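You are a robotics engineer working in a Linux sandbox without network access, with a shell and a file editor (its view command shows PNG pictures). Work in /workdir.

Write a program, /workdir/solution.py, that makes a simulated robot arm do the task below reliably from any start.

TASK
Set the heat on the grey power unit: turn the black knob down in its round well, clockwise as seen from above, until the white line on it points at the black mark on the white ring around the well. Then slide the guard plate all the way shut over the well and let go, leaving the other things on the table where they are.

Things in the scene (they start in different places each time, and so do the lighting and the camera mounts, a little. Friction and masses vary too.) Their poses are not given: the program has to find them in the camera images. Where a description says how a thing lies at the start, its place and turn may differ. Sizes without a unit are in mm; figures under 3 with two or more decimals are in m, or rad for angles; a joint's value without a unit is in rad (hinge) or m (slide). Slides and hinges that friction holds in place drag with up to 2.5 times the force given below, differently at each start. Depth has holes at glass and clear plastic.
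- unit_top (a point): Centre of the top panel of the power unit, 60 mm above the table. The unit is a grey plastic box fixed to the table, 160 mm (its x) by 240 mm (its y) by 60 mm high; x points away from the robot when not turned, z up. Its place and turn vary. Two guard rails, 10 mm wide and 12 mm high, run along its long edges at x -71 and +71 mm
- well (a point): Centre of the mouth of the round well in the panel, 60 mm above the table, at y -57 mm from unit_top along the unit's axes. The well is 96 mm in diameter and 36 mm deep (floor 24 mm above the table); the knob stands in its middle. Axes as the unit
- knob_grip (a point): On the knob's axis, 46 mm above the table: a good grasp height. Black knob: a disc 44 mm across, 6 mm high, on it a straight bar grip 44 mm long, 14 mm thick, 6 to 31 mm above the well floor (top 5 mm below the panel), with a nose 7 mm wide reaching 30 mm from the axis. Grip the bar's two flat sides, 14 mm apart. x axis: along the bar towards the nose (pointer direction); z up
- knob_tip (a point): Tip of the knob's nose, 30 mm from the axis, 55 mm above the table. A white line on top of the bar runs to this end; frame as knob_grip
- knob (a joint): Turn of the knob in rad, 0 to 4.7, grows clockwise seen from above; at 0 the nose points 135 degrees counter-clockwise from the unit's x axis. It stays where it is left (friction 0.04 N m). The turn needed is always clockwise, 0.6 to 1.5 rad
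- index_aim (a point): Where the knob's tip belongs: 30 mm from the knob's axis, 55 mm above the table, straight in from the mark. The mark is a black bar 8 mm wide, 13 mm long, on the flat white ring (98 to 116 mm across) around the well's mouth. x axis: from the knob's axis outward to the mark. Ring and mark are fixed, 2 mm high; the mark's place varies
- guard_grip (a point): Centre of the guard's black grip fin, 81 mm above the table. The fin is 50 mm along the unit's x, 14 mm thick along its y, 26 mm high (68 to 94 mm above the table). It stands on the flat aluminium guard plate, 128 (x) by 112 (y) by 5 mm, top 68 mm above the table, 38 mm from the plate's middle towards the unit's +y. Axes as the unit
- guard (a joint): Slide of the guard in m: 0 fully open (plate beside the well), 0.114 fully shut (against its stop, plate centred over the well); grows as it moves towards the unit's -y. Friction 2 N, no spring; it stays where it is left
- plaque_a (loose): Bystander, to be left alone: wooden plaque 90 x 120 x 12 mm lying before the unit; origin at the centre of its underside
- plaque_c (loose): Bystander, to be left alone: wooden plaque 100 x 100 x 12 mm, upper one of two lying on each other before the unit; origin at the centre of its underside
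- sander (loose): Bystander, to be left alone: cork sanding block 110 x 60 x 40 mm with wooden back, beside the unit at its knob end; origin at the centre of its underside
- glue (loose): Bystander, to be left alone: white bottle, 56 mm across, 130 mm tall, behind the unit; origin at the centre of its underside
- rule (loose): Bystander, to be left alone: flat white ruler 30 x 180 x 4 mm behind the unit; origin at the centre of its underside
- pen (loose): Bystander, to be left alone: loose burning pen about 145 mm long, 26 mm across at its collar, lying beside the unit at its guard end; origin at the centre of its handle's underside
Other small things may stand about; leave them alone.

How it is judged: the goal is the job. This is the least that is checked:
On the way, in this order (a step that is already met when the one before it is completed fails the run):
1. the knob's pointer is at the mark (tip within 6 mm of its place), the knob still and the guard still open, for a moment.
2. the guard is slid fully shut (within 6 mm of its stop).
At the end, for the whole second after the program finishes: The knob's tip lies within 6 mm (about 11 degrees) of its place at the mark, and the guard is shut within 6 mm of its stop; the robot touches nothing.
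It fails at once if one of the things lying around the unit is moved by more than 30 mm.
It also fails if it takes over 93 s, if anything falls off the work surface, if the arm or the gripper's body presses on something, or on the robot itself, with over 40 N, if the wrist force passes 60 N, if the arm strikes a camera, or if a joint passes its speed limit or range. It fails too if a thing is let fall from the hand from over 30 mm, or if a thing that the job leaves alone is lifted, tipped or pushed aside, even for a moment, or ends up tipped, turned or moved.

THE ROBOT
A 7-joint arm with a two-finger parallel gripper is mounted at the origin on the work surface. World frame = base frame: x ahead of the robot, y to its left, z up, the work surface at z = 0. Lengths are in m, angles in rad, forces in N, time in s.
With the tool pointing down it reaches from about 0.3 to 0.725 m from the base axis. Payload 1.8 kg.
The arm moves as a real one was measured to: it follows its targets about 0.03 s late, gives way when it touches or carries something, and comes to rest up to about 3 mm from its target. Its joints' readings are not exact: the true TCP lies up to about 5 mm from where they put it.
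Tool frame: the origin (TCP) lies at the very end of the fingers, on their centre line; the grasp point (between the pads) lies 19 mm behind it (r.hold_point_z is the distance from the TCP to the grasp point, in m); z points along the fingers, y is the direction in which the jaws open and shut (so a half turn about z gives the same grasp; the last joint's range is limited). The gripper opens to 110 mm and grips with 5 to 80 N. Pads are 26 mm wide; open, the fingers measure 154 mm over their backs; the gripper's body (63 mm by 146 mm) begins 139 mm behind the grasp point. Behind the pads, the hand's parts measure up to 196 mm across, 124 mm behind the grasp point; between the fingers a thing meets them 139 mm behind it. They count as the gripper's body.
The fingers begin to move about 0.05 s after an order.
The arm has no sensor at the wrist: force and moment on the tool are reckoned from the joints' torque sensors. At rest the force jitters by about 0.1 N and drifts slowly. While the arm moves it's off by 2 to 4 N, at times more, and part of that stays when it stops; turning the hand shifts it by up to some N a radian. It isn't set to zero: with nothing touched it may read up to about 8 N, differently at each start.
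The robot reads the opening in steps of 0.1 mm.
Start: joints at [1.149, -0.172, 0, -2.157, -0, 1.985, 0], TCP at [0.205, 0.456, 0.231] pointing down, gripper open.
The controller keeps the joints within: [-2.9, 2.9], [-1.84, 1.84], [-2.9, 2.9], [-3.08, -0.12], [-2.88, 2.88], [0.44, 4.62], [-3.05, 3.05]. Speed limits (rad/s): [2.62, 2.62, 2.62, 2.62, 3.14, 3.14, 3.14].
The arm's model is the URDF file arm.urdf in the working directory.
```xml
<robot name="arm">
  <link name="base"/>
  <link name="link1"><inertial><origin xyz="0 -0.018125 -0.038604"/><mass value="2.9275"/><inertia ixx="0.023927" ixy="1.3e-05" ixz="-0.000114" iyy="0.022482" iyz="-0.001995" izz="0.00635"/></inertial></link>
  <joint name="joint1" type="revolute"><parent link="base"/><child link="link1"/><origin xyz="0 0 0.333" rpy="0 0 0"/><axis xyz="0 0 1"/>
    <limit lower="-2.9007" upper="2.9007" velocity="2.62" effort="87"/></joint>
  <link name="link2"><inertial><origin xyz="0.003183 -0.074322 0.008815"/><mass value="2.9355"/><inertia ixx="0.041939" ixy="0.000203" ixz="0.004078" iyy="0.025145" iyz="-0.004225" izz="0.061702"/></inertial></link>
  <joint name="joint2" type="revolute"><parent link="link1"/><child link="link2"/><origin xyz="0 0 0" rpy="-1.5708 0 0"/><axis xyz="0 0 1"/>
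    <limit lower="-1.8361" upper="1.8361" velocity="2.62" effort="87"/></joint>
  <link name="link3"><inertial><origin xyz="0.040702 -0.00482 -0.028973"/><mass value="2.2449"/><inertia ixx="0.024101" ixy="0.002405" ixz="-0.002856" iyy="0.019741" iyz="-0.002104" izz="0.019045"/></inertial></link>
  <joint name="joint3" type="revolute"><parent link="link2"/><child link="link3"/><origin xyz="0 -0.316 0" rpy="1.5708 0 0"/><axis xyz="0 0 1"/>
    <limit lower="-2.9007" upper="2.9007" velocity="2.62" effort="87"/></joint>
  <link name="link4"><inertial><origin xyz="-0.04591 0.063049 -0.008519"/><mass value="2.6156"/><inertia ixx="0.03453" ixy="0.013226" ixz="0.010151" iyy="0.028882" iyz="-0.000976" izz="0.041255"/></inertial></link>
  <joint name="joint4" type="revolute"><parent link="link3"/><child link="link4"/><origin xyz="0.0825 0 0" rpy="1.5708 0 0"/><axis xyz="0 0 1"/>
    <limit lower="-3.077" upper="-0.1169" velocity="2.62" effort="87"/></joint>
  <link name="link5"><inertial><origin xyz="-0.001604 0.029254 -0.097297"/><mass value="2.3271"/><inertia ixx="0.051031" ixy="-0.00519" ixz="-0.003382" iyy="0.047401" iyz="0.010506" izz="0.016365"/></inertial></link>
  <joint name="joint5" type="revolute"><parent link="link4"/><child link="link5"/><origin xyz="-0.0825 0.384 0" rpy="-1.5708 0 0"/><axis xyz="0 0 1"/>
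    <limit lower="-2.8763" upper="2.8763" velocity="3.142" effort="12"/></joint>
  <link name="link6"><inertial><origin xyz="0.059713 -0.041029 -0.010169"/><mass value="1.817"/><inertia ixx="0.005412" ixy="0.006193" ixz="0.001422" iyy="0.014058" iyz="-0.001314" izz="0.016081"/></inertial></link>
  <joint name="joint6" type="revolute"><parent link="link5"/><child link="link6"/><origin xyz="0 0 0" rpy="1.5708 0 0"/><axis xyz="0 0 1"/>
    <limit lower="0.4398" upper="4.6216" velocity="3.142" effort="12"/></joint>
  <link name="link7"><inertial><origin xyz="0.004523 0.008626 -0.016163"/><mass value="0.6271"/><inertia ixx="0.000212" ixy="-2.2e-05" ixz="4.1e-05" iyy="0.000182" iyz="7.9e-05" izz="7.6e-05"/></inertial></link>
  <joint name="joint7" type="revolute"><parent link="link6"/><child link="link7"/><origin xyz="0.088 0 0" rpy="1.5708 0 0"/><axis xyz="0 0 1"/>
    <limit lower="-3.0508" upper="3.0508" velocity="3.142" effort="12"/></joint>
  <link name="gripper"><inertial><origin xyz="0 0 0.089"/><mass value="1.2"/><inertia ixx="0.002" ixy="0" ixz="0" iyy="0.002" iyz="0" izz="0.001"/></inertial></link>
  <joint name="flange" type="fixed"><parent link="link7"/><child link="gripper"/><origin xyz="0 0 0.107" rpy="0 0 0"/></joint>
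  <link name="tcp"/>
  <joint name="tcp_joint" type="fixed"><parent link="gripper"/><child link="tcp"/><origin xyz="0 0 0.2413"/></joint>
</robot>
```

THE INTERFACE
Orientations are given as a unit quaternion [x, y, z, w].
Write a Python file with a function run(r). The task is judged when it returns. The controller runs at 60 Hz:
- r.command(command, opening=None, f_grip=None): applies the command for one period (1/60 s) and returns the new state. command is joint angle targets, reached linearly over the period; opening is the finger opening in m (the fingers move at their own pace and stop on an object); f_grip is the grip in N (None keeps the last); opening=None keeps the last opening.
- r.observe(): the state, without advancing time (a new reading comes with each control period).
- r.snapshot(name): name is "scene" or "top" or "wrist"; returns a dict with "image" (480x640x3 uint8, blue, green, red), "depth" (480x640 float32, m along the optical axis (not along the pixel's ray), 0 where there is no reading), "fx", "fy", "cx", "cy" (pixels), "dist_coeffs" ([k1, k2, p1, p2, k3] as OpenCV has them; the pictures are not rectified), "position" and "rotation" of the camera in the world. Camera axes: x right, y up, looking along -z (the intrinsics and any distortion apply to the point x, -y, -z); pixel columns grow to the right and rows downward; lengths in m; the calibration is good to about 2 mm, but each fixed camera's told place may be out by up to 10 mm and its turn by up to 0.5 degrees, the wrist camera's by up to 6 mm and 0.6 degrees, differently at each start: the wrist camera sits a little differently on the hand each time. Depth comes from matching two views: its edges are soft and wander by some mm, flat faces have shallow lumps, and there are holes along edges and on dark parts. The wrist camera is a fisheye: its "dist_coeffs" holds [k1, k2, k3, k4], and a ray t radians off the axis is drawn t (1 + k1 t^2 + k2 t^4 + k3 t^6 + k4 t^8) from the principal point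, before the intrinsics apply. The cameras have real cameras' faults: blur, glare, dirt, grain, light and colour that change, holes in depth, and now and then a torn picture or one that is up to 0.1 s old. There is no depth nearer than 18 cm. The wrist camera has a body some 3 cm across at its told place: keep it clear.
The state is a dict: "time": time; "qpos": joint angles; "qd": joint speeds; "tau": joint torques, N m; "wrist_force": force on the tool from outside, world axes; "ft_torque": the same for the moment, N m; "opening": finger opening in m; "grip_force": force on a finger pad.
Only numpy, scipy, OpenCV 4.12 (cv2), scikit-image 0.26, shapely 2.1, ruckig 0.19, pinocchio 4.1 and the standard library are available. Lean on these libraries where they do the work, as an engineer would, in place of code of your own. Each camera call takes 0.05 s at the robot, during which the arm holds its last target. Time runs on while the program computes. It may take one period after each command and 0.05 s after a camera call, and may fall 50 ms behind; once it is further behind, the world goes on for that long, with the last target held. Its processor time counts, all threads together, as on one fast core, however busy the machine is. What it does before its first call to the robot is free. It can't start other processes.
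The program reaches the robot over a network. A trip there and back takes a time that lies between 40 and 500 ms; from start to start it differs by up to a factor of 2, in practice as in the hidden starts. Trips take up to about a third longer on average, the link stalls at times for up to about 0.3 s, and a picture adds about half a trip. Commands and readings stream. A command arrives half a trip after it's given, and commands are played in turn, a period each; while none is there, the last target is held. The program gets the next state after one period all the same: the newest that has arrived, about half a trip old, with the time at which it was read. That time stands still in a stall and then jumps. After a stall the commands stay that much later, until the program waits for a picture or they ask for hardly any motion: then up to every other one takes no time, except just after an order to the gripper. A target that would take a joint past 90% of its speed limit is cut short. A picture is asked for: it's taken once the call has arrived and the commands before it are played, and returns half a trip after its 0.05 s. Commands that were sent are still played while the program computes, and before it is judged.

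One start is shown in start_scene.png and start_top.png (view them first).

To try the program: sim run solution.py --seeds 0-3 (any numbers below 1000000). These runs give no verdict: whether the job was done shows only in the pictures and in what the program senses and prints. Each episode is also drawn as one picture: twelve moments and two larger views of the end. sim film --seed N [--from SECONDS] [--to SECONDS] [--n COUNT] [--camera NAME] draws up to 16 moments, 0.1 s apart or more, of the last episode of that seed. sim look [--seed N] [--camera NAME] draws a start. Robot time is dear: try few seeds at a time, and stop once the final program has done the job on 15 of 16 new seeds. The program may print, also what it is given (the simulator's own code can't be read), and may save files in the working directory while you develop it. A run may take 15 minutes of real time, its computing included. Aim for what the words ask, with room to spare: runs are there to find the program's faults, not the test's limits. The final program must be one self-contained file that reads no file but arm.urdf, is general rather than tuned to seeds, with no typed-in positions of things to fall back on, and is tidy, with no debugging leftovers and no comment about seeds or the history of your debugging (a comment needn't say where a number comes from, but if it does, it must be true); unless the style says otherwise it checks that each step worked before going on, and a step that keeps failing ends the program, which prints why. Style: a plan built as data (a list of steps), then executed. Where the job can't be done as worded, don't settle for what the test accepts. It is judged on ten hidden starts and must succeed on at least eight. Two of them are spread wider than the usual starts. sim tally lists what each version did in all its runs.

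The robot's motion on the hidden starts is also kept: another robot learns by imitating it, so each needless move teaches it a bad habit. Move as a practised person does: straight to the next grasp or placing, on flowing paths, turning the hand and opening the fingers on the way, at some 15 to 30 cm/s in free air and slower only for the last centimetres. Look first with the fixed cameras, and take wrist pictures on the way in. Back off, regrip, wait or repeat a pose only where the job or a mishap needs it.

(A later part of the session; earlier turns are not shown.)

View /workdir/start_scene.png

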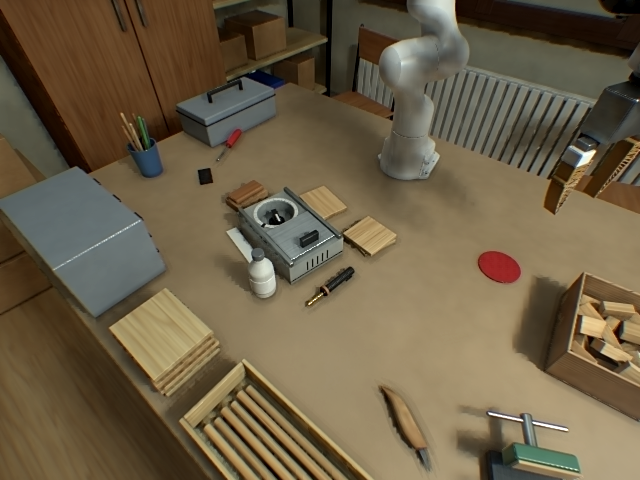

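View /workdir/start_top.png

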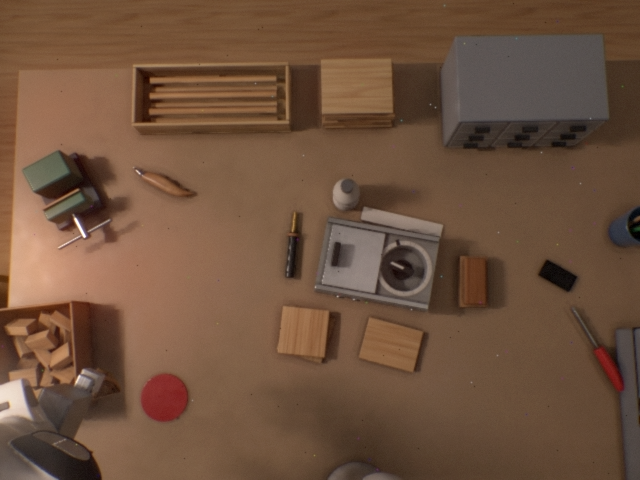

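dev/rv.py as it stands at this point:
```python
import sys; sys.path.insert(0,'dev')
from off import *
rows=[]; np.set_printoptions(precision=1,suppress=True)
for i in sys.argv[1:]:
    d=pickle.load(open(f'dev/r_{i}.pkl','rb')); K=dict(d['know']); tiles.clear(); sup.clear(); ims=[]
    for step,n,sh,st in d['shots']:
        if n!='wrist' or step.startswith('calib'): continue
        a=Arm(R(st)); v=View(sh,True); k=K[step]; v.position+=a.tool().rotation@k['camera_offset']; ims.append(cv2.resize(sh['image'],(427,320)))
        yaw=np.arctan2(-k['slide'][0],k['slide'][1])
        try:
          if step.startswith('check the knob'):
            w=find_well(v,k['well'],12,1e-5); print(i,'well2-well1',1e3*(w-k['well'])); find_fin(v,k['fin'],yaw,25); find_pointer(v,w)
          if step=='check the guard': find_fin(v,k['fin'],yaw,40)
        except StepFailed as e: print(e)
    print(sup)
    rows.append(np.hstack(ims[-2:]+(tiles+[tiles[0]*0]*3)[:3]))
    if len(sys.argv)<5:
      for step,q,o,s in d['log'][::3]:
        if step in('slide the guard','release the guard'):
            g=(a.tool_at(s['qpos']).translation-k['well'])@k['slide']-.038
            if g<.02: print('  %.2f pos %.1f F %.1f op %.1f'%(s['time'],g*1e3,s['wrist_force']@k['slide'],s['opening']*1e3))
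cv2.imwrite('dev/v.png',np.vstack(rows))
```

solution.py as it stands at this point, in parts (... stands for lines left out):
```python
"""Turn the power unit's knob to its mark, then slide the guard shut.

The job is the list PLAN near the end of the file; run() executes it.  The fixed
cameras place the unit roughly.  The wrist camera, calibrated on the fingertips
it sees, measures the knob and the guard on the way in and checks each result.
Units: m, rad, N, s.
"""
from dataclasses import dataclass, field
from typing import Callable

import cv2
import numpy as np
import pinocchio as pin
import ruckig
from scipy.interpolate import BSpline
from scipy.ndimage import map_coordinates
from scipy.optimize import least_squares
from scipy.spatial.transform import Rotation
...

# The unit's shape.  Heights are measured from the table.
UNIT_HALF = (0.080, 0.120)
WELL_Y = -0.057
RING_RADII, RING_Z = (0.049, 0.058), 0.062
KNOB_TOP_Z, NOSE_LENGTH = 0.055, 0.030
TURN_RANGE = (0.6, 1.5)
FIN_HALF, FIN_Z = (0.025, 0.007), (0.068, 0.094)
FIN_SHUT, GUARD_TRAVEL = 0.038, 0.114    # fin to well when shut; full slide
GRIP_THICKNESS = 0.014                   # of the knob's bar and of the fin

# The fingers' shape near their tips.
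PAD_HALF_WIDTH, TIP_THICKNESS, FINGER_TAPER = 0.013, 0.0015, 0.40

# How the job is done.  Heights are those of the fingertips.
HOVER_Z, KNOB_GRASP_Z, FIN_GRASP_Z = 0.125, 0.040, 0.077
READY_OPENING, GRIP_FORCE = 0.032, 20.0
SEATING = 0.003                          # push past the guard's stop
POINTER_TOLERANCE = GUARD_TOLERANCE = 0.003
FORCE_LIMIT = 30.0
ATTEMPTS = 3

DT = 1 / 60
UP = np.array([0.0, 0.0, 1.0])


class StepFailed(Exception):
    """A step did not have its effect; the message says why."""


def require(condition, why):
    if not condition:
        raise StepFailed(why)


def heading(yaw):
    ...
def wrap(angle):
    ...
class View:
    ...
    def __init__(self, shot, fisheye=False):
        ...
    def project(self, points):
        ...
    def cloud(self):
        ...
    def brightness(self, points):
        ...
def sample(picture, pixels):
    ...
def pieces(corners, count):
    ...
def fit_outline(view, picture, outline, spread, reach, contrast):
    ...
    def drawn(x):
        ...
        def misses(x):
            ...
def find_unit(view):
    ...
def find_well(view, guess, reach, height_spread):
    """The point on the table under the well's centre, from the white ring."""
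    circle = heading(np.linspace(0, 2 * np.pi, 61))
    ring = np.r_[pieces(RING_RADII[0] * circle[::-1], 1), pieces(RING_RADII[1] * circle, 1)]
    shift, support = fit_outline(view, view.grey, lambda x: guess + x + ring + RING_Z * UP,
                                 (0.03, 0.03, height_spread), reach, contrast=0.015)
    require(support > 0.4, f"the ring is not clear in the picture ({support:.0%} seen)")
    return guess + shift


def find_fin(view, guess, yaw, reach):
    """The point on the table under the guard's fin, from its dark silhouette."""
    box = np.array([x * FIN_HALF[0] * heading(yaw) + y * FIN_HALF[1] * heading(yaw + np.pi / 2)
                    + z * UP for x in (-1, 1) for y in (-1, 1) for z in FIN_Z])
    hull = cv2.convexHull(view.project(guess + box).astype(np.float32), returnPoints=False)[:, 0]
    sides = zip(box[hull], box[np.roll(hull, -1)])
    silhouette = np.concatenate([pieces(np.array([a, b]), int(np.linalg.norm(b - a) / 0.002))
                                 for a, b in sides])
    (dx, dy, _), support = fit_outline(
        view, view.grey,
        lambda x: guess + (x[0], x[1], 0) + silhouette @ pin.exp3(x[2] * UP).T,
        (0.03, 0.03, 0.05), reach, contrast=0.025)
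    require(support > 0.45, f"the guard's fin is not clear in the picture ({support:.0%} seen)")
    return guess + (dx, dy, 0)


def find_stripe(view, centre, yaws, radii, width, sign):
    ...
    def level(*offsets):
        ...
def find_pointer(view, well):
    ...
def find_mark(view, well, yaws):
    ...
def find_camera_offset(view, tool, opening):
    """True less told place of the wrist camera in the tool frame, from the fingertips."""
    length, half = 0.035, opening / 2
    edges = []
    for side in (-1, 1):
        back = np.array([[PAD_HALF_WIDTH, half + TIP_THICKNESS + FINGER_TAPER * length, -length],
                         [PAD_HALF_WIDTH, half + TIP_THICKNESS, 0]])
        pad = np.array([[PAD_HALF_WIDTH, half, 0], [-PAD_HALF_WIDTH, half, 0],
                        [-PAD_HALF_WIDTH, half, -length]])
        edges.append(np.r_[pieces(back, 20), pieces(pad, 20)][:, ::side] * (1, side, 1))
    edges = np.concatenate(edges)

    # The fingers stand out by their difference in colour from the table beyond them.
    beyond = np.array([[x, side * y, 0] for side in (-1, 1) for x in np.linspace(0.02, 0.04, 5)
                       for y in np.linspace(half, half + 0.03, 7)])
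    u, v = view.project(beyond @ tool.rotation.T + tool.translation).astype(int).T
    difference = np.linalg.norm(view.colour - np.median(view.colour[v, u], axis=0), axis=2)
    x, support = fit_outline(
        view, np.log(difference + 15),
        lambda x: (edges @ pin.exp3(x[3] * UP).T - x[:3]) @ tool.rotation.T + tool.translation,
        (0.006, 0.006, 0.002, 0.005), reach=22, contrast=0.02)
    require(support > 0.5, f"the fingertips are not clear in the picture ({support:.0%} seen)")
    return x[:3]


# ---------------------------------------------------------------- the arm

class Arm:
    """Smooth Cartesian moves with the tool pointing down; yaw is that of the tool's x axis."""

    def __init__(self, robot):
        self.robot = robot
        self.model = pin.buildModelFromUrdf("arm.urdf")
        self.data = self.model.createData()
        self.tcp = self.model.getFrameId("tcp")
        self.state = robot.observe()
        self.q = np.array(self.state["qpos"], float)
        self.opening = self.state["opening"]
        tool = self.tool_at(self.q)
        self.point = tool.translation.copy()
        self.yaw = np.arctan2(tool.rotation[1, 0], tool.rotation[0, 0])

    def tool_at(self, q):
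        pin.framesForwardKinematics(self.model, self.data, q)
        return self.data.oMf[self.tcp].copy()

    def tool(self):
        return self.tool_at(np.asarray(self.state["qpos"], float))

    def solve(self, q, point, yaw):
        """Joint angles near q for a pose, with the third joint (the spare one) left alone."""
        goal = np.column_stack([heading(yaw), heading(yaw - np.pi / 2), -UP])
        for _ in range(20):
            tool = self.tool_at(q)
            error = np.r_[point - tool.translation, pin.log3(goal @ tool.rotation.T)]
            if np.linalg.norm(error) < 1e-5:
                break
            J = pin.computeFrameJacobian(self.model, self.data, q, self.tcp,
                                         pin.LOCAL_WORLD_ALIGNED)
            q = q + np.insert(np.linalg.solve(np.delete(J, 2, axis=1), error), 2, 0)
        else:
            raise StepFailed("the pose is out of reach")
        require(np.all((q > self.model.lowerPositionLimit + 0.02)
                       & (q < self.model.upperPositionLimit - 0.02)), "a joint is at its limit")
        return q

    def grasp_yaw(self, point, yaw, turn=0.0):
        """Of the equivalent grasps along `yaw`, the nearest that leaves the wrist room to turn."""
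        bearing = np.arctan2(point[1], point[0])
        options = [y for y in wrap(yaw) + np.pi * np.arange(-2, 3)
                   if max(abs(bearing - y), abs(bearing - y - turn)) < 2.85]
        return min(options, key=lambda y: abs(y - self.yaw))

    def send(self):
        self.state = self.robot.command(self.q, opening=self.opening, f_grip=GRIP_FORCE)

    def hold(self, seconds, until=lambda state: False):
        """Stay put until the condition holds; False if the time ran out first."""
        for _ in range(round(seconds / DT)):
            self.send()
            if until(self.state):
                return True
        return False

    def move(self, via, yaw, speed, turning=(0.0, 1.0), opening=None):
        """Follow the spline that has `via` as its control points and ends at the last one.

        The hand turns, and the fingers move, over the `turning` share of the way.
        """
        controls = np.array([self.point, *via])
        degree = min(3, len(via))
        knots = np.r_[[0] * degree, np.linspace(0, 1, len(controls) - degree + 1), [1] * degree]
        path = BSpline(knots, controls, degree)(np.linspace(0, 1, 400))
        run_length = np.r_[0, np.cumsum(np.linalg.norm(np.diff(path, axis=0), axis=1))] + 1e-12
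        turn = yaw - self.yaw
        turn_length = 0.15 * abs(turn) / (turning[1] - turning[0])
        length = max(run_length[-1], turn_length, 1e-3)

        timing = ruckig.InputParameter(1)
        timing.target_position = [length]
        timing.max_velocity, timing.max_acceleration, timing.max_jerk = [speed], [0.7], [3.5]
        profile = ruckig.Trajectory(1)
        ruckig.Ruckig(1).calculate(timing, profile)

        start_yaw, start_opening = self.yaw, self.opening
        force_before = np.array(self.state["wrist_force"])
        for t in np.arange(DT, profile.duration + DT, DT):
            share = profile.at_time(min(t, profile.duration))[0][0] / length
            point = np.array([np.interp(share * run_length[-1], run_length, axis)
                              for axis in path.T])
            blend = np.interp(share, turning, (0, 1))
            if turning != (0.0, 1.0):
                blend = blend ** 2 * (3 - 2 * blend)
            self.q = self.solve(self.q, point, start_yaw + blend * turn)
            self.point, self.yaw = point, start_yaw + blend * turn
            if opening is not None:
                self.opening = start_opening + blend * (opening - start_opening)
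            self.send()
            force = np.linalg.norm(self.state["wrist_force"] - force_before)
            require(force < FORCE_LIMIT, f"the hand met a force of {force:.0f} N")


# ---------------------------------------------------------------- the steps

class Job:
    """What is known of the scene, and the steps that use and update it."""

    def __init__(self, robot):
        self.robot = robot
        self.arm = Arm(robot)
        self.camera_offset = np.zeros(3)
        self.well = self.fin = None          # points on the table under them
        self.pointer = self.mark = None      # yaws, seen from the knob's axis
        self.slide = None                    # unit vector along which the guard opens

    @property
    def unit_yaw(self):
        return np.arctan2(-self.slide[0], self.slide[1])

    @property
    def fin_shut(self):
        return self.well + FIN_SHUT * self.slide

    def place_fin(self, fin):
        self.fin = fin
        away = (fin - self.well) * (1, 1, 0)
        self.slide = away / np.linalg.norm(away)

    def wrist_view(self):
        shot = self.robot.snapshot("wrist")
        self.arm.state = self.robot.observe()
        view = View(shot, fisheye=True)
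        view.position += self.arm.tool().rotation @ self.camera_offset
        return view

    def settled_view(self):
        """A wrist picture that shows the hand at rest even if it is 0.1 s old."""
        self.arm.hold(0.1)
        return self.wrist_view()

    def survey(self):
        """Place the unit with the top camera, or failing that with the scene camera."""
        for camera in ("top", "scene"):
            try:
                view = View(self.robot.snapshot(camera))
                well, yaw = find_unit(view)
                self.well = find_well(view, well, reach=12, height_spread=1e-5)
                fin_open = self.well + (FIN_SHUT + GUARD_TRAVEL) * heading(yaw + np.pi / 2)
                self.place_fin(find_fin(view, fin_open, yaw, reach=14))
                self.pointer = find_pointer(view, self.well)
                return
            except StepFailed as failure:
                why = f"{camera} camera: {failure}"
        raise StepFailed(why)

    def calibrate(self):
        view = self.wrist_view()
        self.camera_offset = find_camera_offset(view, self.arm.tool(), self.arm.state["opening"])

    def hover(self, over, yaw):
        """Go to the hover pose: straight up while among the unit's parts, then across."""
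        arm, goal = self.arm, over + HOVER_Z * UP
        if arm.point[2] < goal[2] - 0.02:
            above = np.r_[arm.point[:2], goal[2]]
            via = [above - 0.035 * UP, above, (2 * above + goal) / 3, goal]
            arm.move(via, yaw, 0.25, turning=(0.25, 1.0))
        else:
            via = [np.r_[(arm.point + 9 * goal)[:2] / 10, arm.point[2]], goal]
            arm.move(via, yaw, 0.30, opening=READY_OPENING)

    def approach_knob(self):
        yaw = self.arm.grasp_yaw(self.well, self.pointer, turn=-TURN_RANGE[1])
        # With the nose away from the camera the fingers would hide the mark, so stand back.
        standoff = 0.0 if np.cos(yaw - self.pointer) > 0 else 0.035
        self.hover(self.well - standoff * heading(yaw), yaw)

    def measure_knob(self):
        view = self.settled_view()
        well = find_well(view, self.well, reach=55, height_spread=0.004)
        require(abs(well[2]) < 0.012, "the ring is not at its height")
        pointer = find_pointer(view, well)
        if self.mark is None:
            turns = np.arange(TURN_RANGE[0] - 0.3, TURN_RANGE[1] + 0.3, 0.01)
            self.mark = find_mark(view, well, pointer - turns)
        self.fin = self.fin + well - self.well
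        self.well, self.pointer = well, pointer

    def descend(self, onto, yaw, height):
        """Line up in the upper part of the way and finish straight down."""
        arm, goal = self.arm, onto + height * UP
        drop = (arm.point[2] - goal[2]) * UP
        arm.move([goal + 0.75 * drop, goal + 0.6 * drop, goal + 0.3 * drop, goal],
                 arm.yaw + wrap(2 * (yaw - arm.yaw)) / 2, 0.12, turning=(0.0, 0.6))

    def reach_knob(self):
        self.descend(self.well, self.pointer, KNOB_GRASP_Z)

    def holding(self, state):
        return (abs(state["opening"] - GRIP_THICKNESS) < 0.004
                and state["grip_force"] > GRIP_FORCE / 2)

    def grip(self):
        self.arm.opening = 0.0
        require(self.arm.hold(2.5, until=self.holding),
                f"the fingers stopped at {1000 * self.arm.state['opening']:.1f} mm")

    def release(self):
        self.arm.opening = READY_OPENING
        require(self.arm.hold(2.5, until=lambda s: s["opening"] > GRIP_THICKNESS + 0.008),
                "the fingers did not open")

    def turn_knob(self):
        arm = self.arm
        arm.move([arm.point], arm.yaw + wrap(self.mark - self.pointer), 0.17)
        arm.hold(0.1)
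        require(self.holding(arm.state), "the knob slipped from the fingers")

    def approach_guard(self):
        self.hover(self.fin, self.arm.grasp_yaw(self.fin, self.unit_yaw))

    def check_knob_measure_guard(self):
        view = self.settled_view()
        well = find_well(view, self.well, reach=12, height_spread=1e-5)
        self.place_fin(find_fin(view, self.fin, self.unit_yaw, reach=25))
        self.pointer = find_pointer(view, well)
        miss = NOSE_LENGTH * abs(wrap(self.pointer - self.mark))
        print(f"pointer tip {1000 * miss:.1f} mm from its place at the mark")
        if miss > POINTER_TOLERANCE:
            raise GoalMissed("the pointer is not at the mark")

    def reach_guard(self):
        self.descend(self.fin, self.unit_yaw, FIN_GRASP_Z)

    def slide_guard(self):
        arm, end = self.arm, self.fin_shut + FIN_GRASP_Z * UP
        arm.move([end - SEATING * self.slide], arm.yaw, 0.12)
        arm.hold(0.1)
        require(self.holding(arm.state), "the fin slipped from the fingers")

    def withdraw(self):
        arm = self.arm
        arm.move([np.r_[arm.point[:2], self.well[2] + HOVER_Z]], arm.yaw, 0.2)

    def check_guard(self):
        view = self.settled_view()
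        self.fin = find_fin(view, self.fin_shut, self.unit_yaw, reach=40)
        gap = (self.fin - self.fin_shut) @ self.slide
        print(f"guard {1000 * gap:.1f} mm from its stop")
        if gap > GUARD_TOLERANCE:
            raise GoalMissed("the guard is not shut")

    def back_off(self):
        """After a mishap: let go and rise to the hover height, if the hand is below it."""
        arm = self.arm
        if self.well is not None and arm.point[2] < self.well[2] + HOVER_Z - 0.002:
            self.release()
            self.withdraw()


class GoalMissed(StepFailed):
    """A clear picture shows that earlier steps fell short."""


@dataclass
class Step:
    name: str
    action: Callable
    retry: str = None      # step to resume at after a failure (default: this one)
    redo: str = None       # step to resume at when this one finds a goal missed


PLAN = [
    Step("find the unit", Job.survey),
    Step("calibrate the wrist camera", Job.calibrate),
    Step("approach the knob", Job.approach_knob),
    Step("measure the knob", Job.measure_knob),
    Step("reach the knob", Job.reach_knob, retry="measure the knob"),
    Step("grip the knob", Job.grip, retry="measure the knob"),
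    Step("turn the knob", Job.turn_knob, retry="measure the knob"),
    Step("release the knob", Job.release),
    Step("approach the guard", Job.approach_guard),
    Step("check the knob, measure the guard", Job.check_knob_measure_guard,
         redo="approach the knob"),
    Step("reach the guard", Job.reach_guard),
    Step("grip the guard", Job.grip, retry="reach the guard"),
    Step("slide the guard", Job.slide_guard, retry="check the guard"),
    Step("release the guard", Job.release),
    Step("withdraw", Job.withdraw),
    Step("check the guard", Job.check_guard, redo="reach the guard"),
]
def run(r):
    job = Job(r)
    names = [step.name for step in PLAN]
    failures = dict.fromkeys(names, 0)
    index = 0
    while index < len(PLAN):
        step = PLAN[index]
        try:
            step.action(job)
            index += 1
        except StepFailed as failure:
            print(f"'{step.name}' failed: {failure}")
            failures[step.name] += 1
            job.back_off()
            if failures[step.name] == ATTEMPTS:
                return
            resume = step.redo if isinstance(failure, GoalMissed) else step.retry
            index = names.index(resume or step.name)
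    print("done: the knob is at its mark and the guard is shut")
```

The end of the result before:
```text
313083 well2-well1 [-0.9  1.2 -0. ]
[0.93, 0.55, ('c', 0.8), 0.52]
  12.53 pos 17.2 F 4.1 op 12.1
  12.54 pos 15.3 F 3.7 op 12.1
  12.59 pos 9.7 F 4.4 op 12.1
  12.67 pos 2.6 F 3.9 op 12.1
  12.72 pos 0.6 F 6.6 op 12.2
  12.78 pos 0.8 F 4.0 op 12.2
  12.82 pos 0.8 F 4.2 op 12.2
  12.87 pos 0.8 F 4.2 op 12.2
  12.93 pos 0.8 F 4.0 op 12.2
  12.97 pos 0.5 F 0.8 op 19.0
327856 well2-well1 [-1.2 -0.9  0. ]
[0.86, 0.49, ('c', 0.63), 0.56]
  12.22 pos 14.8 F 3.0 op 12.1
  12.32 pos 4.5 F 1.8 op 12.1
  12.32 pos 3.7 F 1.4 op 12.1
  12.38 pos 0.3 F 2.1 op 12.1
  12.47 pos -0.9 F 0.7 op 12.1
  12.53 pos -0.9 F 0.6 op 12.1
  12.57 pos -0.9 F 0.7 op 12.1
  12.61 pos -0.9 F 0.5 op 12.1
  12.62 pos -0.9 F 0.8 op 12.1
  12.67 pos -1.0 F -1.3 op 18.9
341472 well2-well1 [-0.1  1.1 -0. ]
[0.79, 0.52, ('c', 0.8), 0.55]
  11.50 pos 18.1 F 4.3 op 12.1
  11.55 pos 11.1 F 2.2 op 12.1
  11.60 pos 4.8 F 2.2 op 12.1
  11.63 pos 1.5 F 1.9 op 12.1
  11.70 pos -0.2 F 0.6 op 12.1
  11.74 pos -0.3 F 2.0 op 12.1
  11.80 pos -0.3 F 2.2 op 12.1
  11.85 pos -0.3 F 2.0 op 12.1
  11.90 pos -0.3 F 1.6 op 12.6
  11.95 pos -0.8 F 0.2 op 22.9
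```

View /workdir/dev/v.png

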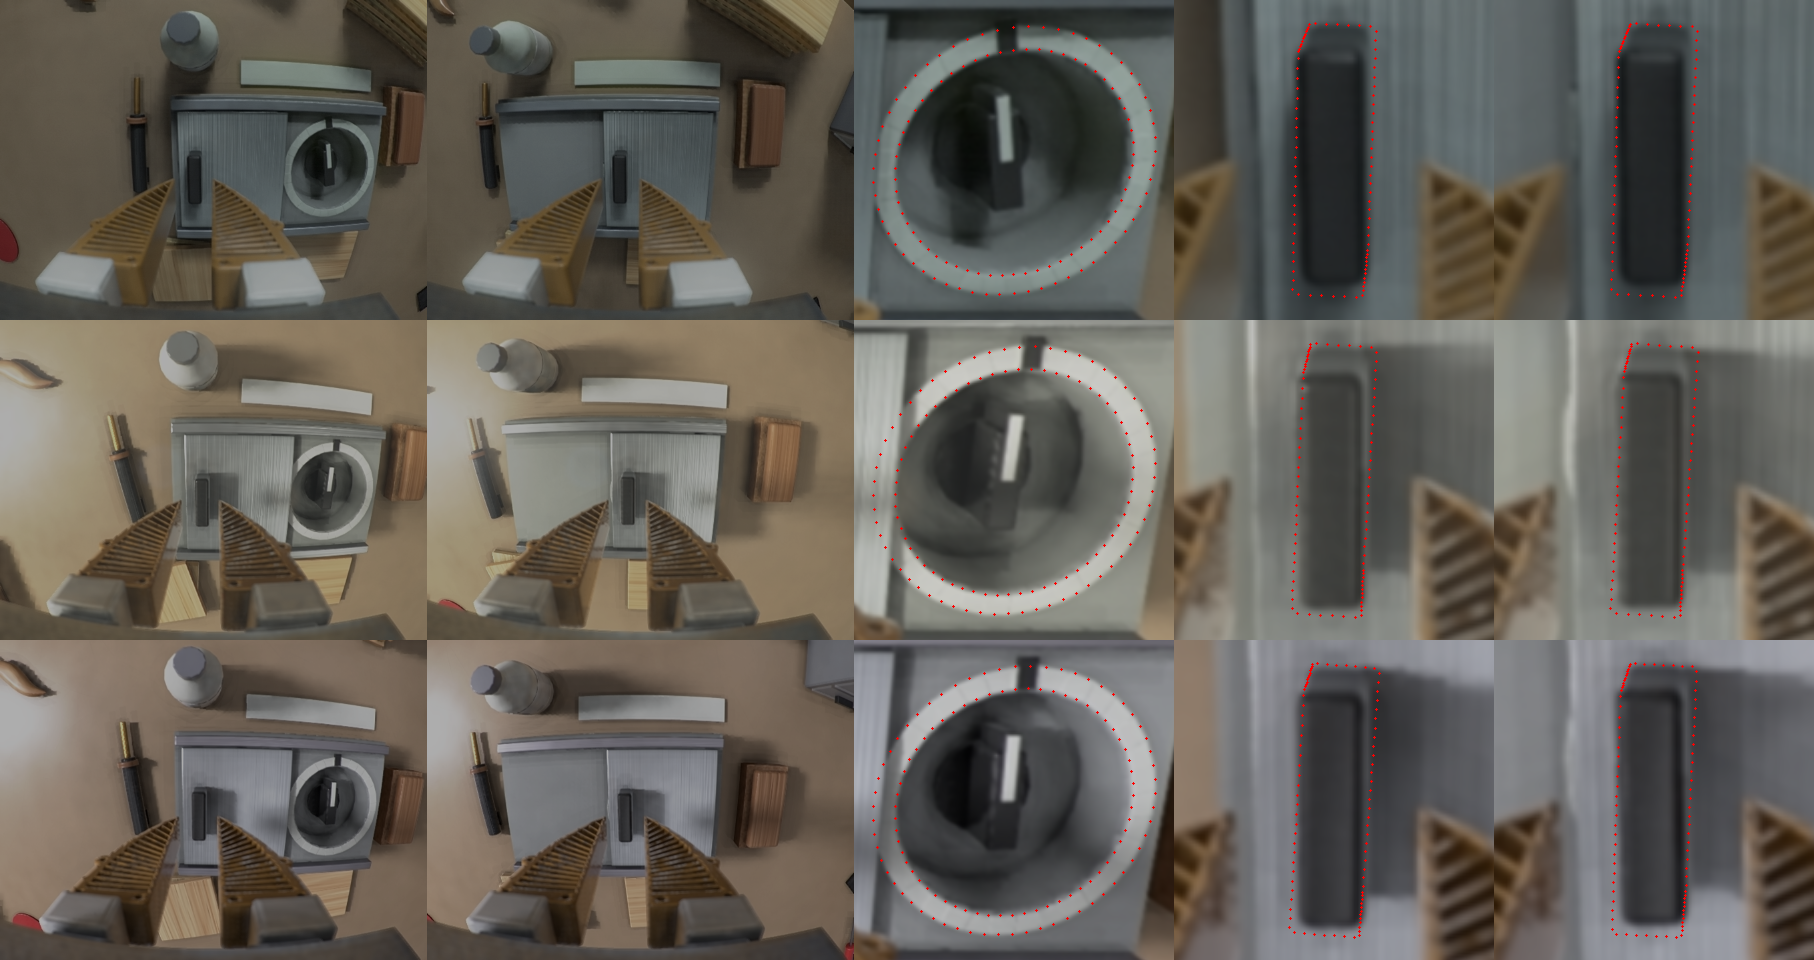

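```bash
cd /workdir; cat > dev/ed.py <<'E'
s=open('solution.py').read()
def rep(a,b):
    global s
    assert s.count(a)==1,a
    s=s.replace(a,b)
rep("from dataclasses import dataclass, field","from dataclasses import dataclass")
rep("SEATING = 0.003                          # push past the guard's stop\nPOINTER_TOLERANCE = GUARD_TOLERANCE = 0.003",
    "SEATING = 0.006                          # aim past the guard's stop; the arm gives way\nPOINTER_TOLERANCE, GUARD_TOLERANCE = 0.003, 0.004")
rep('''class GoalMissed(StepFailed):
    """A clear picture shows that earlier steps fell short."""


''','')
rep('''def require(''','''class GoalMissed(StepFailed):
    """A clear picture shows that earlier steps fell short."""


def require(''')
rep('''    box = np.array([x * FIN_HALF[0] * heading(yaw) + y * FIN_HALF[1] * heading(yaw + np.pi / 2)
                    + z * UP for x in (-1, 1) for y in (-1, 1) for z in FIN_Z])
''','''    # Seen from steeply above, the fin's sides mirror the plate and only its top is dark.
    sight = view.position - guess
    heights = FIN_Z[1:] if sight[2] > 1.7 * np.hypot(*sight[:2]) else FIN_Z
    box = np.array([x * FIN_HALF[0] * heading(yaw) + y * FIN_HALF[1] * heading(yaw + np.pi / 2)
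                    + z * UP for x in (-1, 1) for y in (-1, 1) for z in heights])
''')
rep("FIN_HALF, FIN_Z = (0.025, 0.007), (0.068, 0.094)","FIN_HALF, FIN_Z = (0.0245, 0.0065), (0.068, 0.093)   # a little inside its rounded edges")
rep("require(support > 0.45,","require(support > 0.4,")
rep("require(support > 0.5,","require(support > 0.4,")
rep("turning=(0.0, 1.0), opening=None):","turning=(0.0, 1.0), opening=None, force_limit=FORCE_LIMIT):")
rep("require(force < FORCE_LIMIT,","require(force < force_limit,")
rep("arm.yaw, 0.2)","arm.yaw, 0.2, force_limit=np.inf)")
rep("/ 2, 0.12, turning","/ 2, 0.15, turning")
rep("arm.yaw, 0.12)","arm.yaw, 0.15)")
rep('''        self.pointer = find_pointer(view, well)
        miss''','''        self.pointer = find_pointer(view, well)
        self.mark = find_mark(view, well, self.mark + np.arange(-0.4, 0.4, 0.01))
        miss''')
rep('''        self.fin = find_fin(view, self.fin_shut, self.unit_yaw, reach=40)''','''        below_hand = np.r_[self.arm.point[:2], self.well[2]]
        self.fin = find_fin(view, below_hand, self.unit_yaw, reach=40)''')
rep('''            self.release()
            self.withdraw()''','''            arm.opening = READY_OPENING
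            arm.hold(0.3)
            self.withdraw()''')
rep('''            if failures[step.name] == ATTEMPTS:
''','''            if failures[step.name] == ATTEMPTS:
                print(f"giving up: '{step.name}' failed {ATTEMPTS} times")
''')
open('solution.py','w').write(s)
E
python dev/ed.py; python dev/off.py | grep -v off; python dev/rv.py 313083 327856 341472 313083 327856
```

View /workdir/dev/v.png

```text
    top [-1.4  1.3] dptr -1.1 fin [ -3.7 145. ] 145.1
    scene [-13.1   7.3] dptr 0.8 fin [ -2.9 146.2] 146.3
    [0.83, 1.0, ('c', 0.43), 0.84, 0.94, ('c', 0.61), 0.97, 0.79, ('c', 0.82), ('c', 0.93)]
    top [-12.7  16. ] dptr -0.2 fin [-70.1 134.5] 151.7
    scene [3.2 3.2] dptr 1.4 fin [-69.3 133.1] 150.0
    [0.96, 1.0, ('c', 0.38), 0.94, 0.95, ('c', 0.48), 0.88, 0.85, ('c', 0.83), ('c', 0.67)]
    top [-9.   7.5] dptr -2.1 fin [ -2.7 141.9] 141.9
    scene [-13.1  -4.2] dptr 2.3 fin [ -4.1 147. ] 147.0
    [0.81, 0.98, ('c', 0.4), 0.82, 0.96, ('c', 0.62), 0.96, 0.76, ('c', 0.84), ('c', 0.97)]
    top [-5.3  2.7] dptr 0.0 fin [ -2.1 138.4] 138.4
    scene [-2.6 -6.7] dptr 3.2 fin [ -3.7 141.9] 141.9
    [0.76, 1.0, ('c', 0.46), 0.82, 0.96, ('c', 0.48), 0.92, 0.74, ('c', 0.97), ('c', 1.01)]
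    top [4.5 1.9] dptr -1.1 fin [  0.4 143.4] 143.5
    scene [-3.8 13.5] dptr 0.6 fin [  0.3 142. ] 142.0
    [0.82, 0.97, ('c', 0.42), 0.72, 0.89, ('c', 0.49), 0.97, 0.78, ('c', 0.72), ('c', 0.88)]
    top [-1.6 -4.9] dptr -0.7 fin [-25.  147.5] 149.6
    scene [0.1 5.7] dptr 1.3 fin [-24.2 148.2] 150.2
    [0.88, 1.0, ('c', 0.41), 0.8, 0.92, ('c', 0.53), 0.96, 0.92, ('c', 0.84), ('c', 0.99)]
    top [-4.8 -6.6] dptr -0.2 fin [-92.4 112.3] 145.4
    scene [ 4.  -1.4] dptr 0.6 fin [-87.7 111.6] 142.0
    [0.86, 1.0, ('c', 0.43), 0.52, 0.83, ('c', 0.34), 0.85, 0.84, ('c', 0.81), ('c', 0.97)]
    top [-3.6  1.5] dptr -0.7 fin [-18.5 149.2] 150.4
    scene [4.7 3.2] dptr 0.8 fin [-18.3 150.9] 152.0
    [0.92, 1.0, ('c', 0.39), 0.93, 0.8, ('c', 0.52), 0.86, 0.82, ('c', 0.68), ('c', 0.91)]
313083 well2-well1 [-0.9  1.2 -0. ]
[0.93, 0.95, ('c', 0.8), 0.98]
327856 well2-well1 [-1.2 -0.9  0. ]
[0.86, 0.98, ('c', 0.63), 0.97]
341472 well2-well1 [-0.1  1.1 -0. ]
[0.79, 0.95, ('c', 0.8), 1.0]
313083 well2-well1 [-0.9  1.2 -0. ]
[0.93, 0.95, ('c', 0.8), 0.98]
327856 well2-well1 [-1.2 -0.9  0. ]
[0.86, 0.98, ('c', 0.63), 0.97]
```

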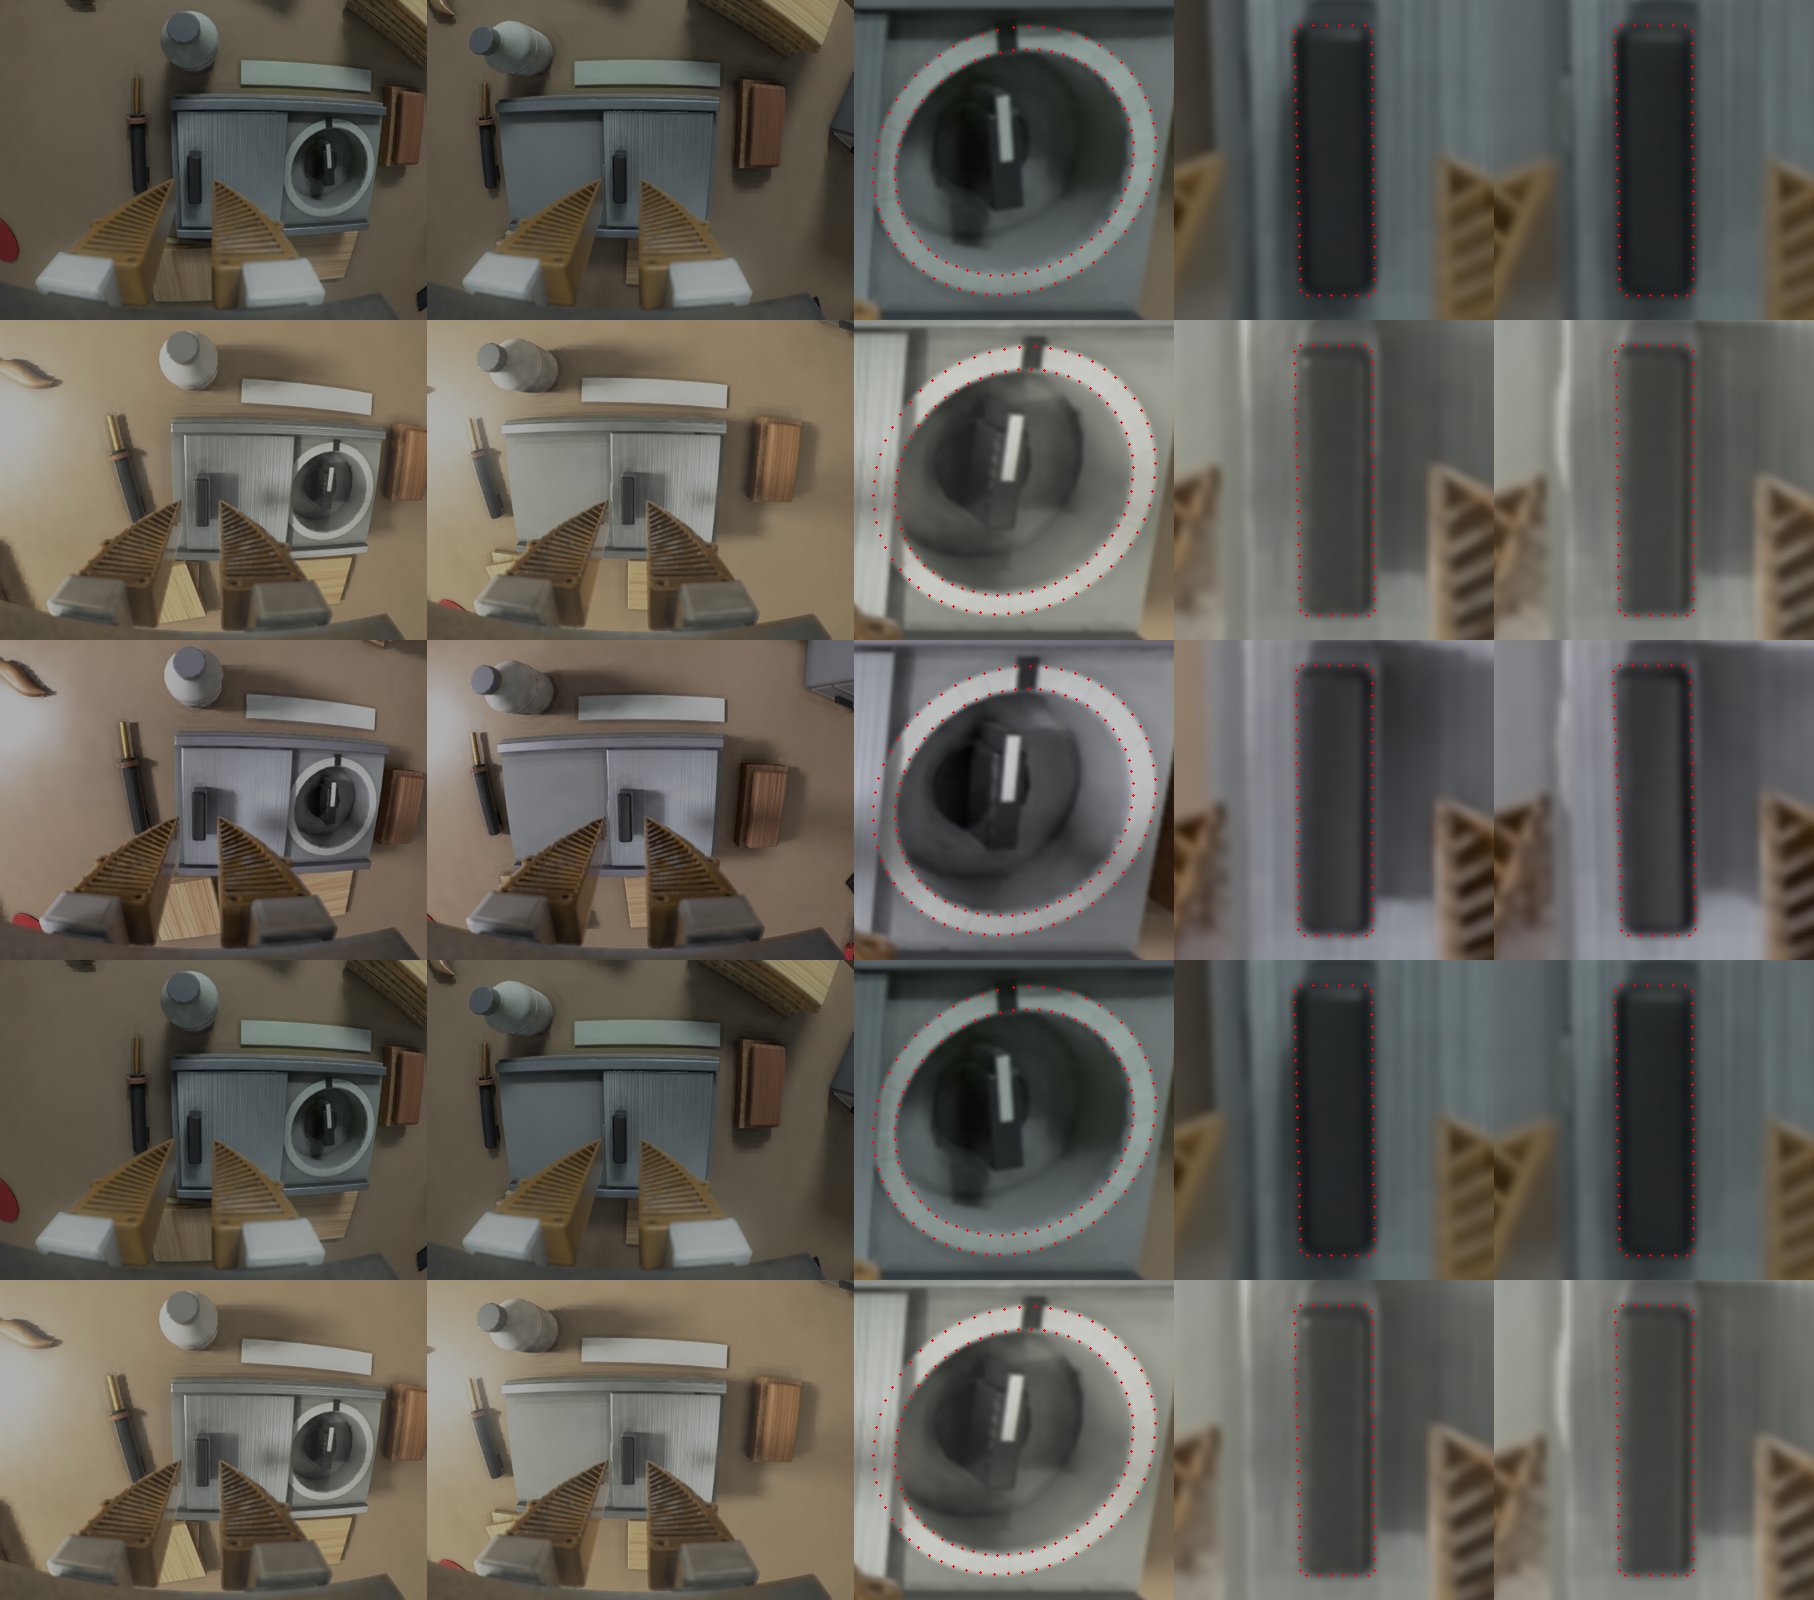

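```bash
cd /workdir; sed -i "s/require(support > 0.4, f\"the guard's/require(support > 0.5, f\"the guard's/" solution.py
(cat solution.py; cat <<'E'
_once=set()
def _turn(job):
    if 't' not in _once:
        _once.add('t'); m=job.mark; job.mark=m+.3; Job.turn_knob(job); job.mark=m
    else: Job.turn_knob(job)
def _slide(job):
    global SEATING
    SEATING=.006 if 's' in _once else -.012
    _once.add('s'); Job.slide_guard(job)
def _reach(job):
    if 'r' not in _once:
        _once.add('r'); job.descend(job.well,job.pointer,.075)
    else: Job.reach_knob(job)
for st in PLAN:
    if st.name=='turn the knob': st.action=_turn
    if st.name=='slide the guard': st.action=_slide
    if st.name=='reach the knob': st.action=_reach
E
cat dev/tail.py; echo VERBOSE=0) > dev/fault.py; sim run dev/fault.py --seeds 8
(cat solution.py; cat <<'E'
_g=Arm.grasp_yaw
Arm.grasp_yaw=lambda s,p,y,turn=0.0: wrap(y-np.pi) if turn else _g(s,p,y)
E
cat dev/tail.py; echo VERBOSE=0) > dev/flip.py; sim run dev/flip.py --seeds 5
cat > dev/ws.py <<'E'
import sys,itertools; sys.path.insert(0,'.')
from solution import *
class R:
    def __init__(s): s.q=np.array([1.149,-.172,0,-2.157,0,1.985,0]); s.m=0; s.n=0
    def observe(s): return dict(qpos=s.q,opening=.012,grip_force=20,wrist_force=np.zeros(3))
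    def command(s,q,**k): s.m=max(s.m,abs(q-s.q).max()*60); s.q=q; s.n+=1; return s.observe()
mx=0
for x,y,u,k in itertools.product((.35,.5,.66),(-.3,0,.3),(-1.3,0,1.3),(0,1.2,2.3)):
    r=R(); j=Job(r); j.well=np.array([x,y,0]); j.place_fin(j.well+.152*heading(u+np.pi/2)); j.pointer=wrap(u+k); j.mark=j.pointer-1.5
    try:
        for f in(j.approach_knob,j.reach_knob,j.turn_knob,j.approach_guard,j.reach_guard,j.slide_guard,j.withdraw): f()
    except StepFailed as e: print(x,y,u,k,f.__name__,e,np.hypot(*j.fin[:2]).round(2))
    if r.m>2: print('fast',x,y,u,k,r.m,np.hypot(*j.fin[:2]).round(2))
E
python dev/ws.py
```

```text
seed 8: ran (29.41 s, 0.25 s of it while the program computed)
  peaks (forces smoothed over 0.04 s; joint_speed as a share of its limit): {'wrist_N': 8.32, 'joint_speed': 0.51}
  printed:
    'grip the knob' failed: the fingers stopped at 0.5 mm
    pointer tip 8.7 mm from its place at the mark
    'check the knob, measure the guard' failed: the pointer is not at the mark
    pointer tip 0.7 mm from its place at the mark
    guard 13.8 mm from its stop
    'check the guard' failed: the guard is not shut
    guard -0.4 mm from its stop
    done: the knob is at its mark and the guard is shut
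    id 346387
seed 8 drawn, picture: /workdir/pics/film_14_8.png
1 run
seed 5: ran (16.45 s, 0.18 s of it while the program computed)
  peaks (forces smoothed over 0.04 s; joint_speed as a share of its limit): {'wrist_N': 3.18, 'joint_speed': 0.37}
  printed:
    'turn the knob' failed: a joint is at its limit
    'turn the knob' failed: a joint is at its limit
    'turn the knob' failed: a joint is at its limit
    giving up: 'turn the knob' failed 3 times
    id 326929
seed 5 drawn, picture: /workdir/pics/film_15_5.png
1 run
fast 0.35 -0.3 -1.3 0 2.2217131495431808 0.56
fast 0.35 -0.3 -1.3 2.3 2.1944899442853707 0.56
fast 0.35 -0.3 0 0 2.134581514665702 0.38
fast 0.35 -0.3 0 2.3 2.3151712394702084 0.38
fast 0.35 -0.3 1.3 0 2.725046735763672 0.33
fast 0.35 0 -1.3 0 2.4005831773867703 0.5
fast 0.35 0 0 2.3 2.5032591201904255 0.38
0.35 0 1.3 0 approach_guard a joint is at its limit 0.21
fast 0.35 0 1.3 0 2.2870745576178275 0.21
0.35 0 1.3 1.2 approach_guard a joint is at its limit 0.21
0.35 0 1.3 2.3 approach_guard a joint is at its limit 0.21
fast 0.35 0 1.3 2.3 2.1099056228409596 0.21
fast 0.35 0.3 -1.3 0 2.6301504023196456 0.6
fast 0.35 0.3 0 0 2.251257275840244 0.57
fast 0.35 0.3 0 2.3 2.154209615085152 0.57
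fast 0.35 0.3 1.3 0 2.1134641494850968 0.4
fast 0.35 0.3 1.3 1.2 2.1745901025976067 0.4
fast 0.35 0.3 1.3 2.3 2.2523832216368755 0.4
fast 0.5 -0.3 -1.3 0 2.3055531329748025 0.7
fast 0.5 -0.3 -1.3 2.3 2.0798664606232076 0.7
fast 0.5 -0.3 0 0 2.1972158330853553 0.52
fast 0.5 -0.3 0 2.3 2.2272818948050266 0.52
fast 0.5 -0.3 1.3 0 2.606128323478676 0.44
fast 0.5 0 -1.3 0 2.42308950060115 0.65
fast 0.5 0 0 0 2.1393421753081254 0.52
fast 0.5 0 0 2.3 2.3060903724540927 0.52
fast 0.5 0 1.3 0 2.369339419498786 0.36
fast 0.5 0.3 -1.3 0 2.567098517746611 0.73
fast 0.5 0.3 0 0 2.2618404948873128 0.67
fast 0.5 0.3 0 2.3 2.139403006758156 0.67
fast 0.5 0.3 1.3 0 2.231558259492515 0.49
fast 0.5 0.3 1.3 2.3 2.1813161110848345 0.49
0.66 -0.3 -1.3 0 approach_guard the pose is out of reach 0.85
fast 0.66 -0.3 -1.3 0 5.329132083676543 0.85
0.66 -0.3 -1.3 1.2 approach_guard the pose is out of reach 0.85
fast 0.66 -0.3 -1.3 1.2 4.871479747868648 0.85
0.66 -0.3 -1.3 2.3 approach_guard the pose is out of reach 0.85
fast 0.66 -0.3 -1.3 2.3 4.871479747868821 0.85
fast 0.66 -0.3 0 0 2.251914250842424 0.68
fast 0.66 -0.3 0 2.3 2.1525457084474464 0.68
fast 0.66 -0.3 1.3 0 2.5473672637147793 0.58
0.66 0 -1.3 0 approach_guard the pose is out of reach 0.81
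fast 0.66 0 -1.3 0 4.313644100152891 0.81
0.66 0 -1.3 1.2 approach_guard the pose is out of reach 0.81
fast 0.66 0 -1.3 1.2 4.7538009402444175 0.81
0.66 0 -1.3 2.3 approach_guard the pose is out of reach 0.81
fast 0.66 0 -1.3 2.3 4.753800940244631 0.81
fast 0.66 0 0 0 2.2244960209147235 0.68
fast 0.66 0 0 2.3 2.1900591760354002 0.68
fast 0.66 0 1.3 0 2.4077456367475736 0.52
0.66 0.3 -1.3 0 approach_guard the pose is out of reach 0.88
fast 0.66 0.3 -1.3 0 5.10658748356037 0.88
0.66 0.3 -1.3 1.2 approach_guard the pose is out of reach 0.88
fast 0.66 0.3 -1.3 1.2 5.862182268078351 0.88
0.66 0.3 -1.3 2.3 approach_guard the pose is out of reach 0.88
fast 0.66 0.3 -1.3 2.3 5.862182268078504 0.88
0.66 0.3 0 0 approach_guard the pose is out of reach 0.8
fast 0.66 0.3 0 0 3.946530591172097 0.8
0.66 0.3 0 1.2 approach_guard the pose is out of reach 0.8
fast 0.66 0.3 0 1.2 5.9462572258472735 0.8
0.66 0.3 0 2.3 approach_guard the pose is out of reach 0.8
fast 0.66 0.3 0 2.3 5.946257225845012 0.8
fast 0.66 0.3 1.3 0 2.3113180551462227 0.62
fast 0.66 0.3 1.3 2.3 2.0715827909644524 0.62
```

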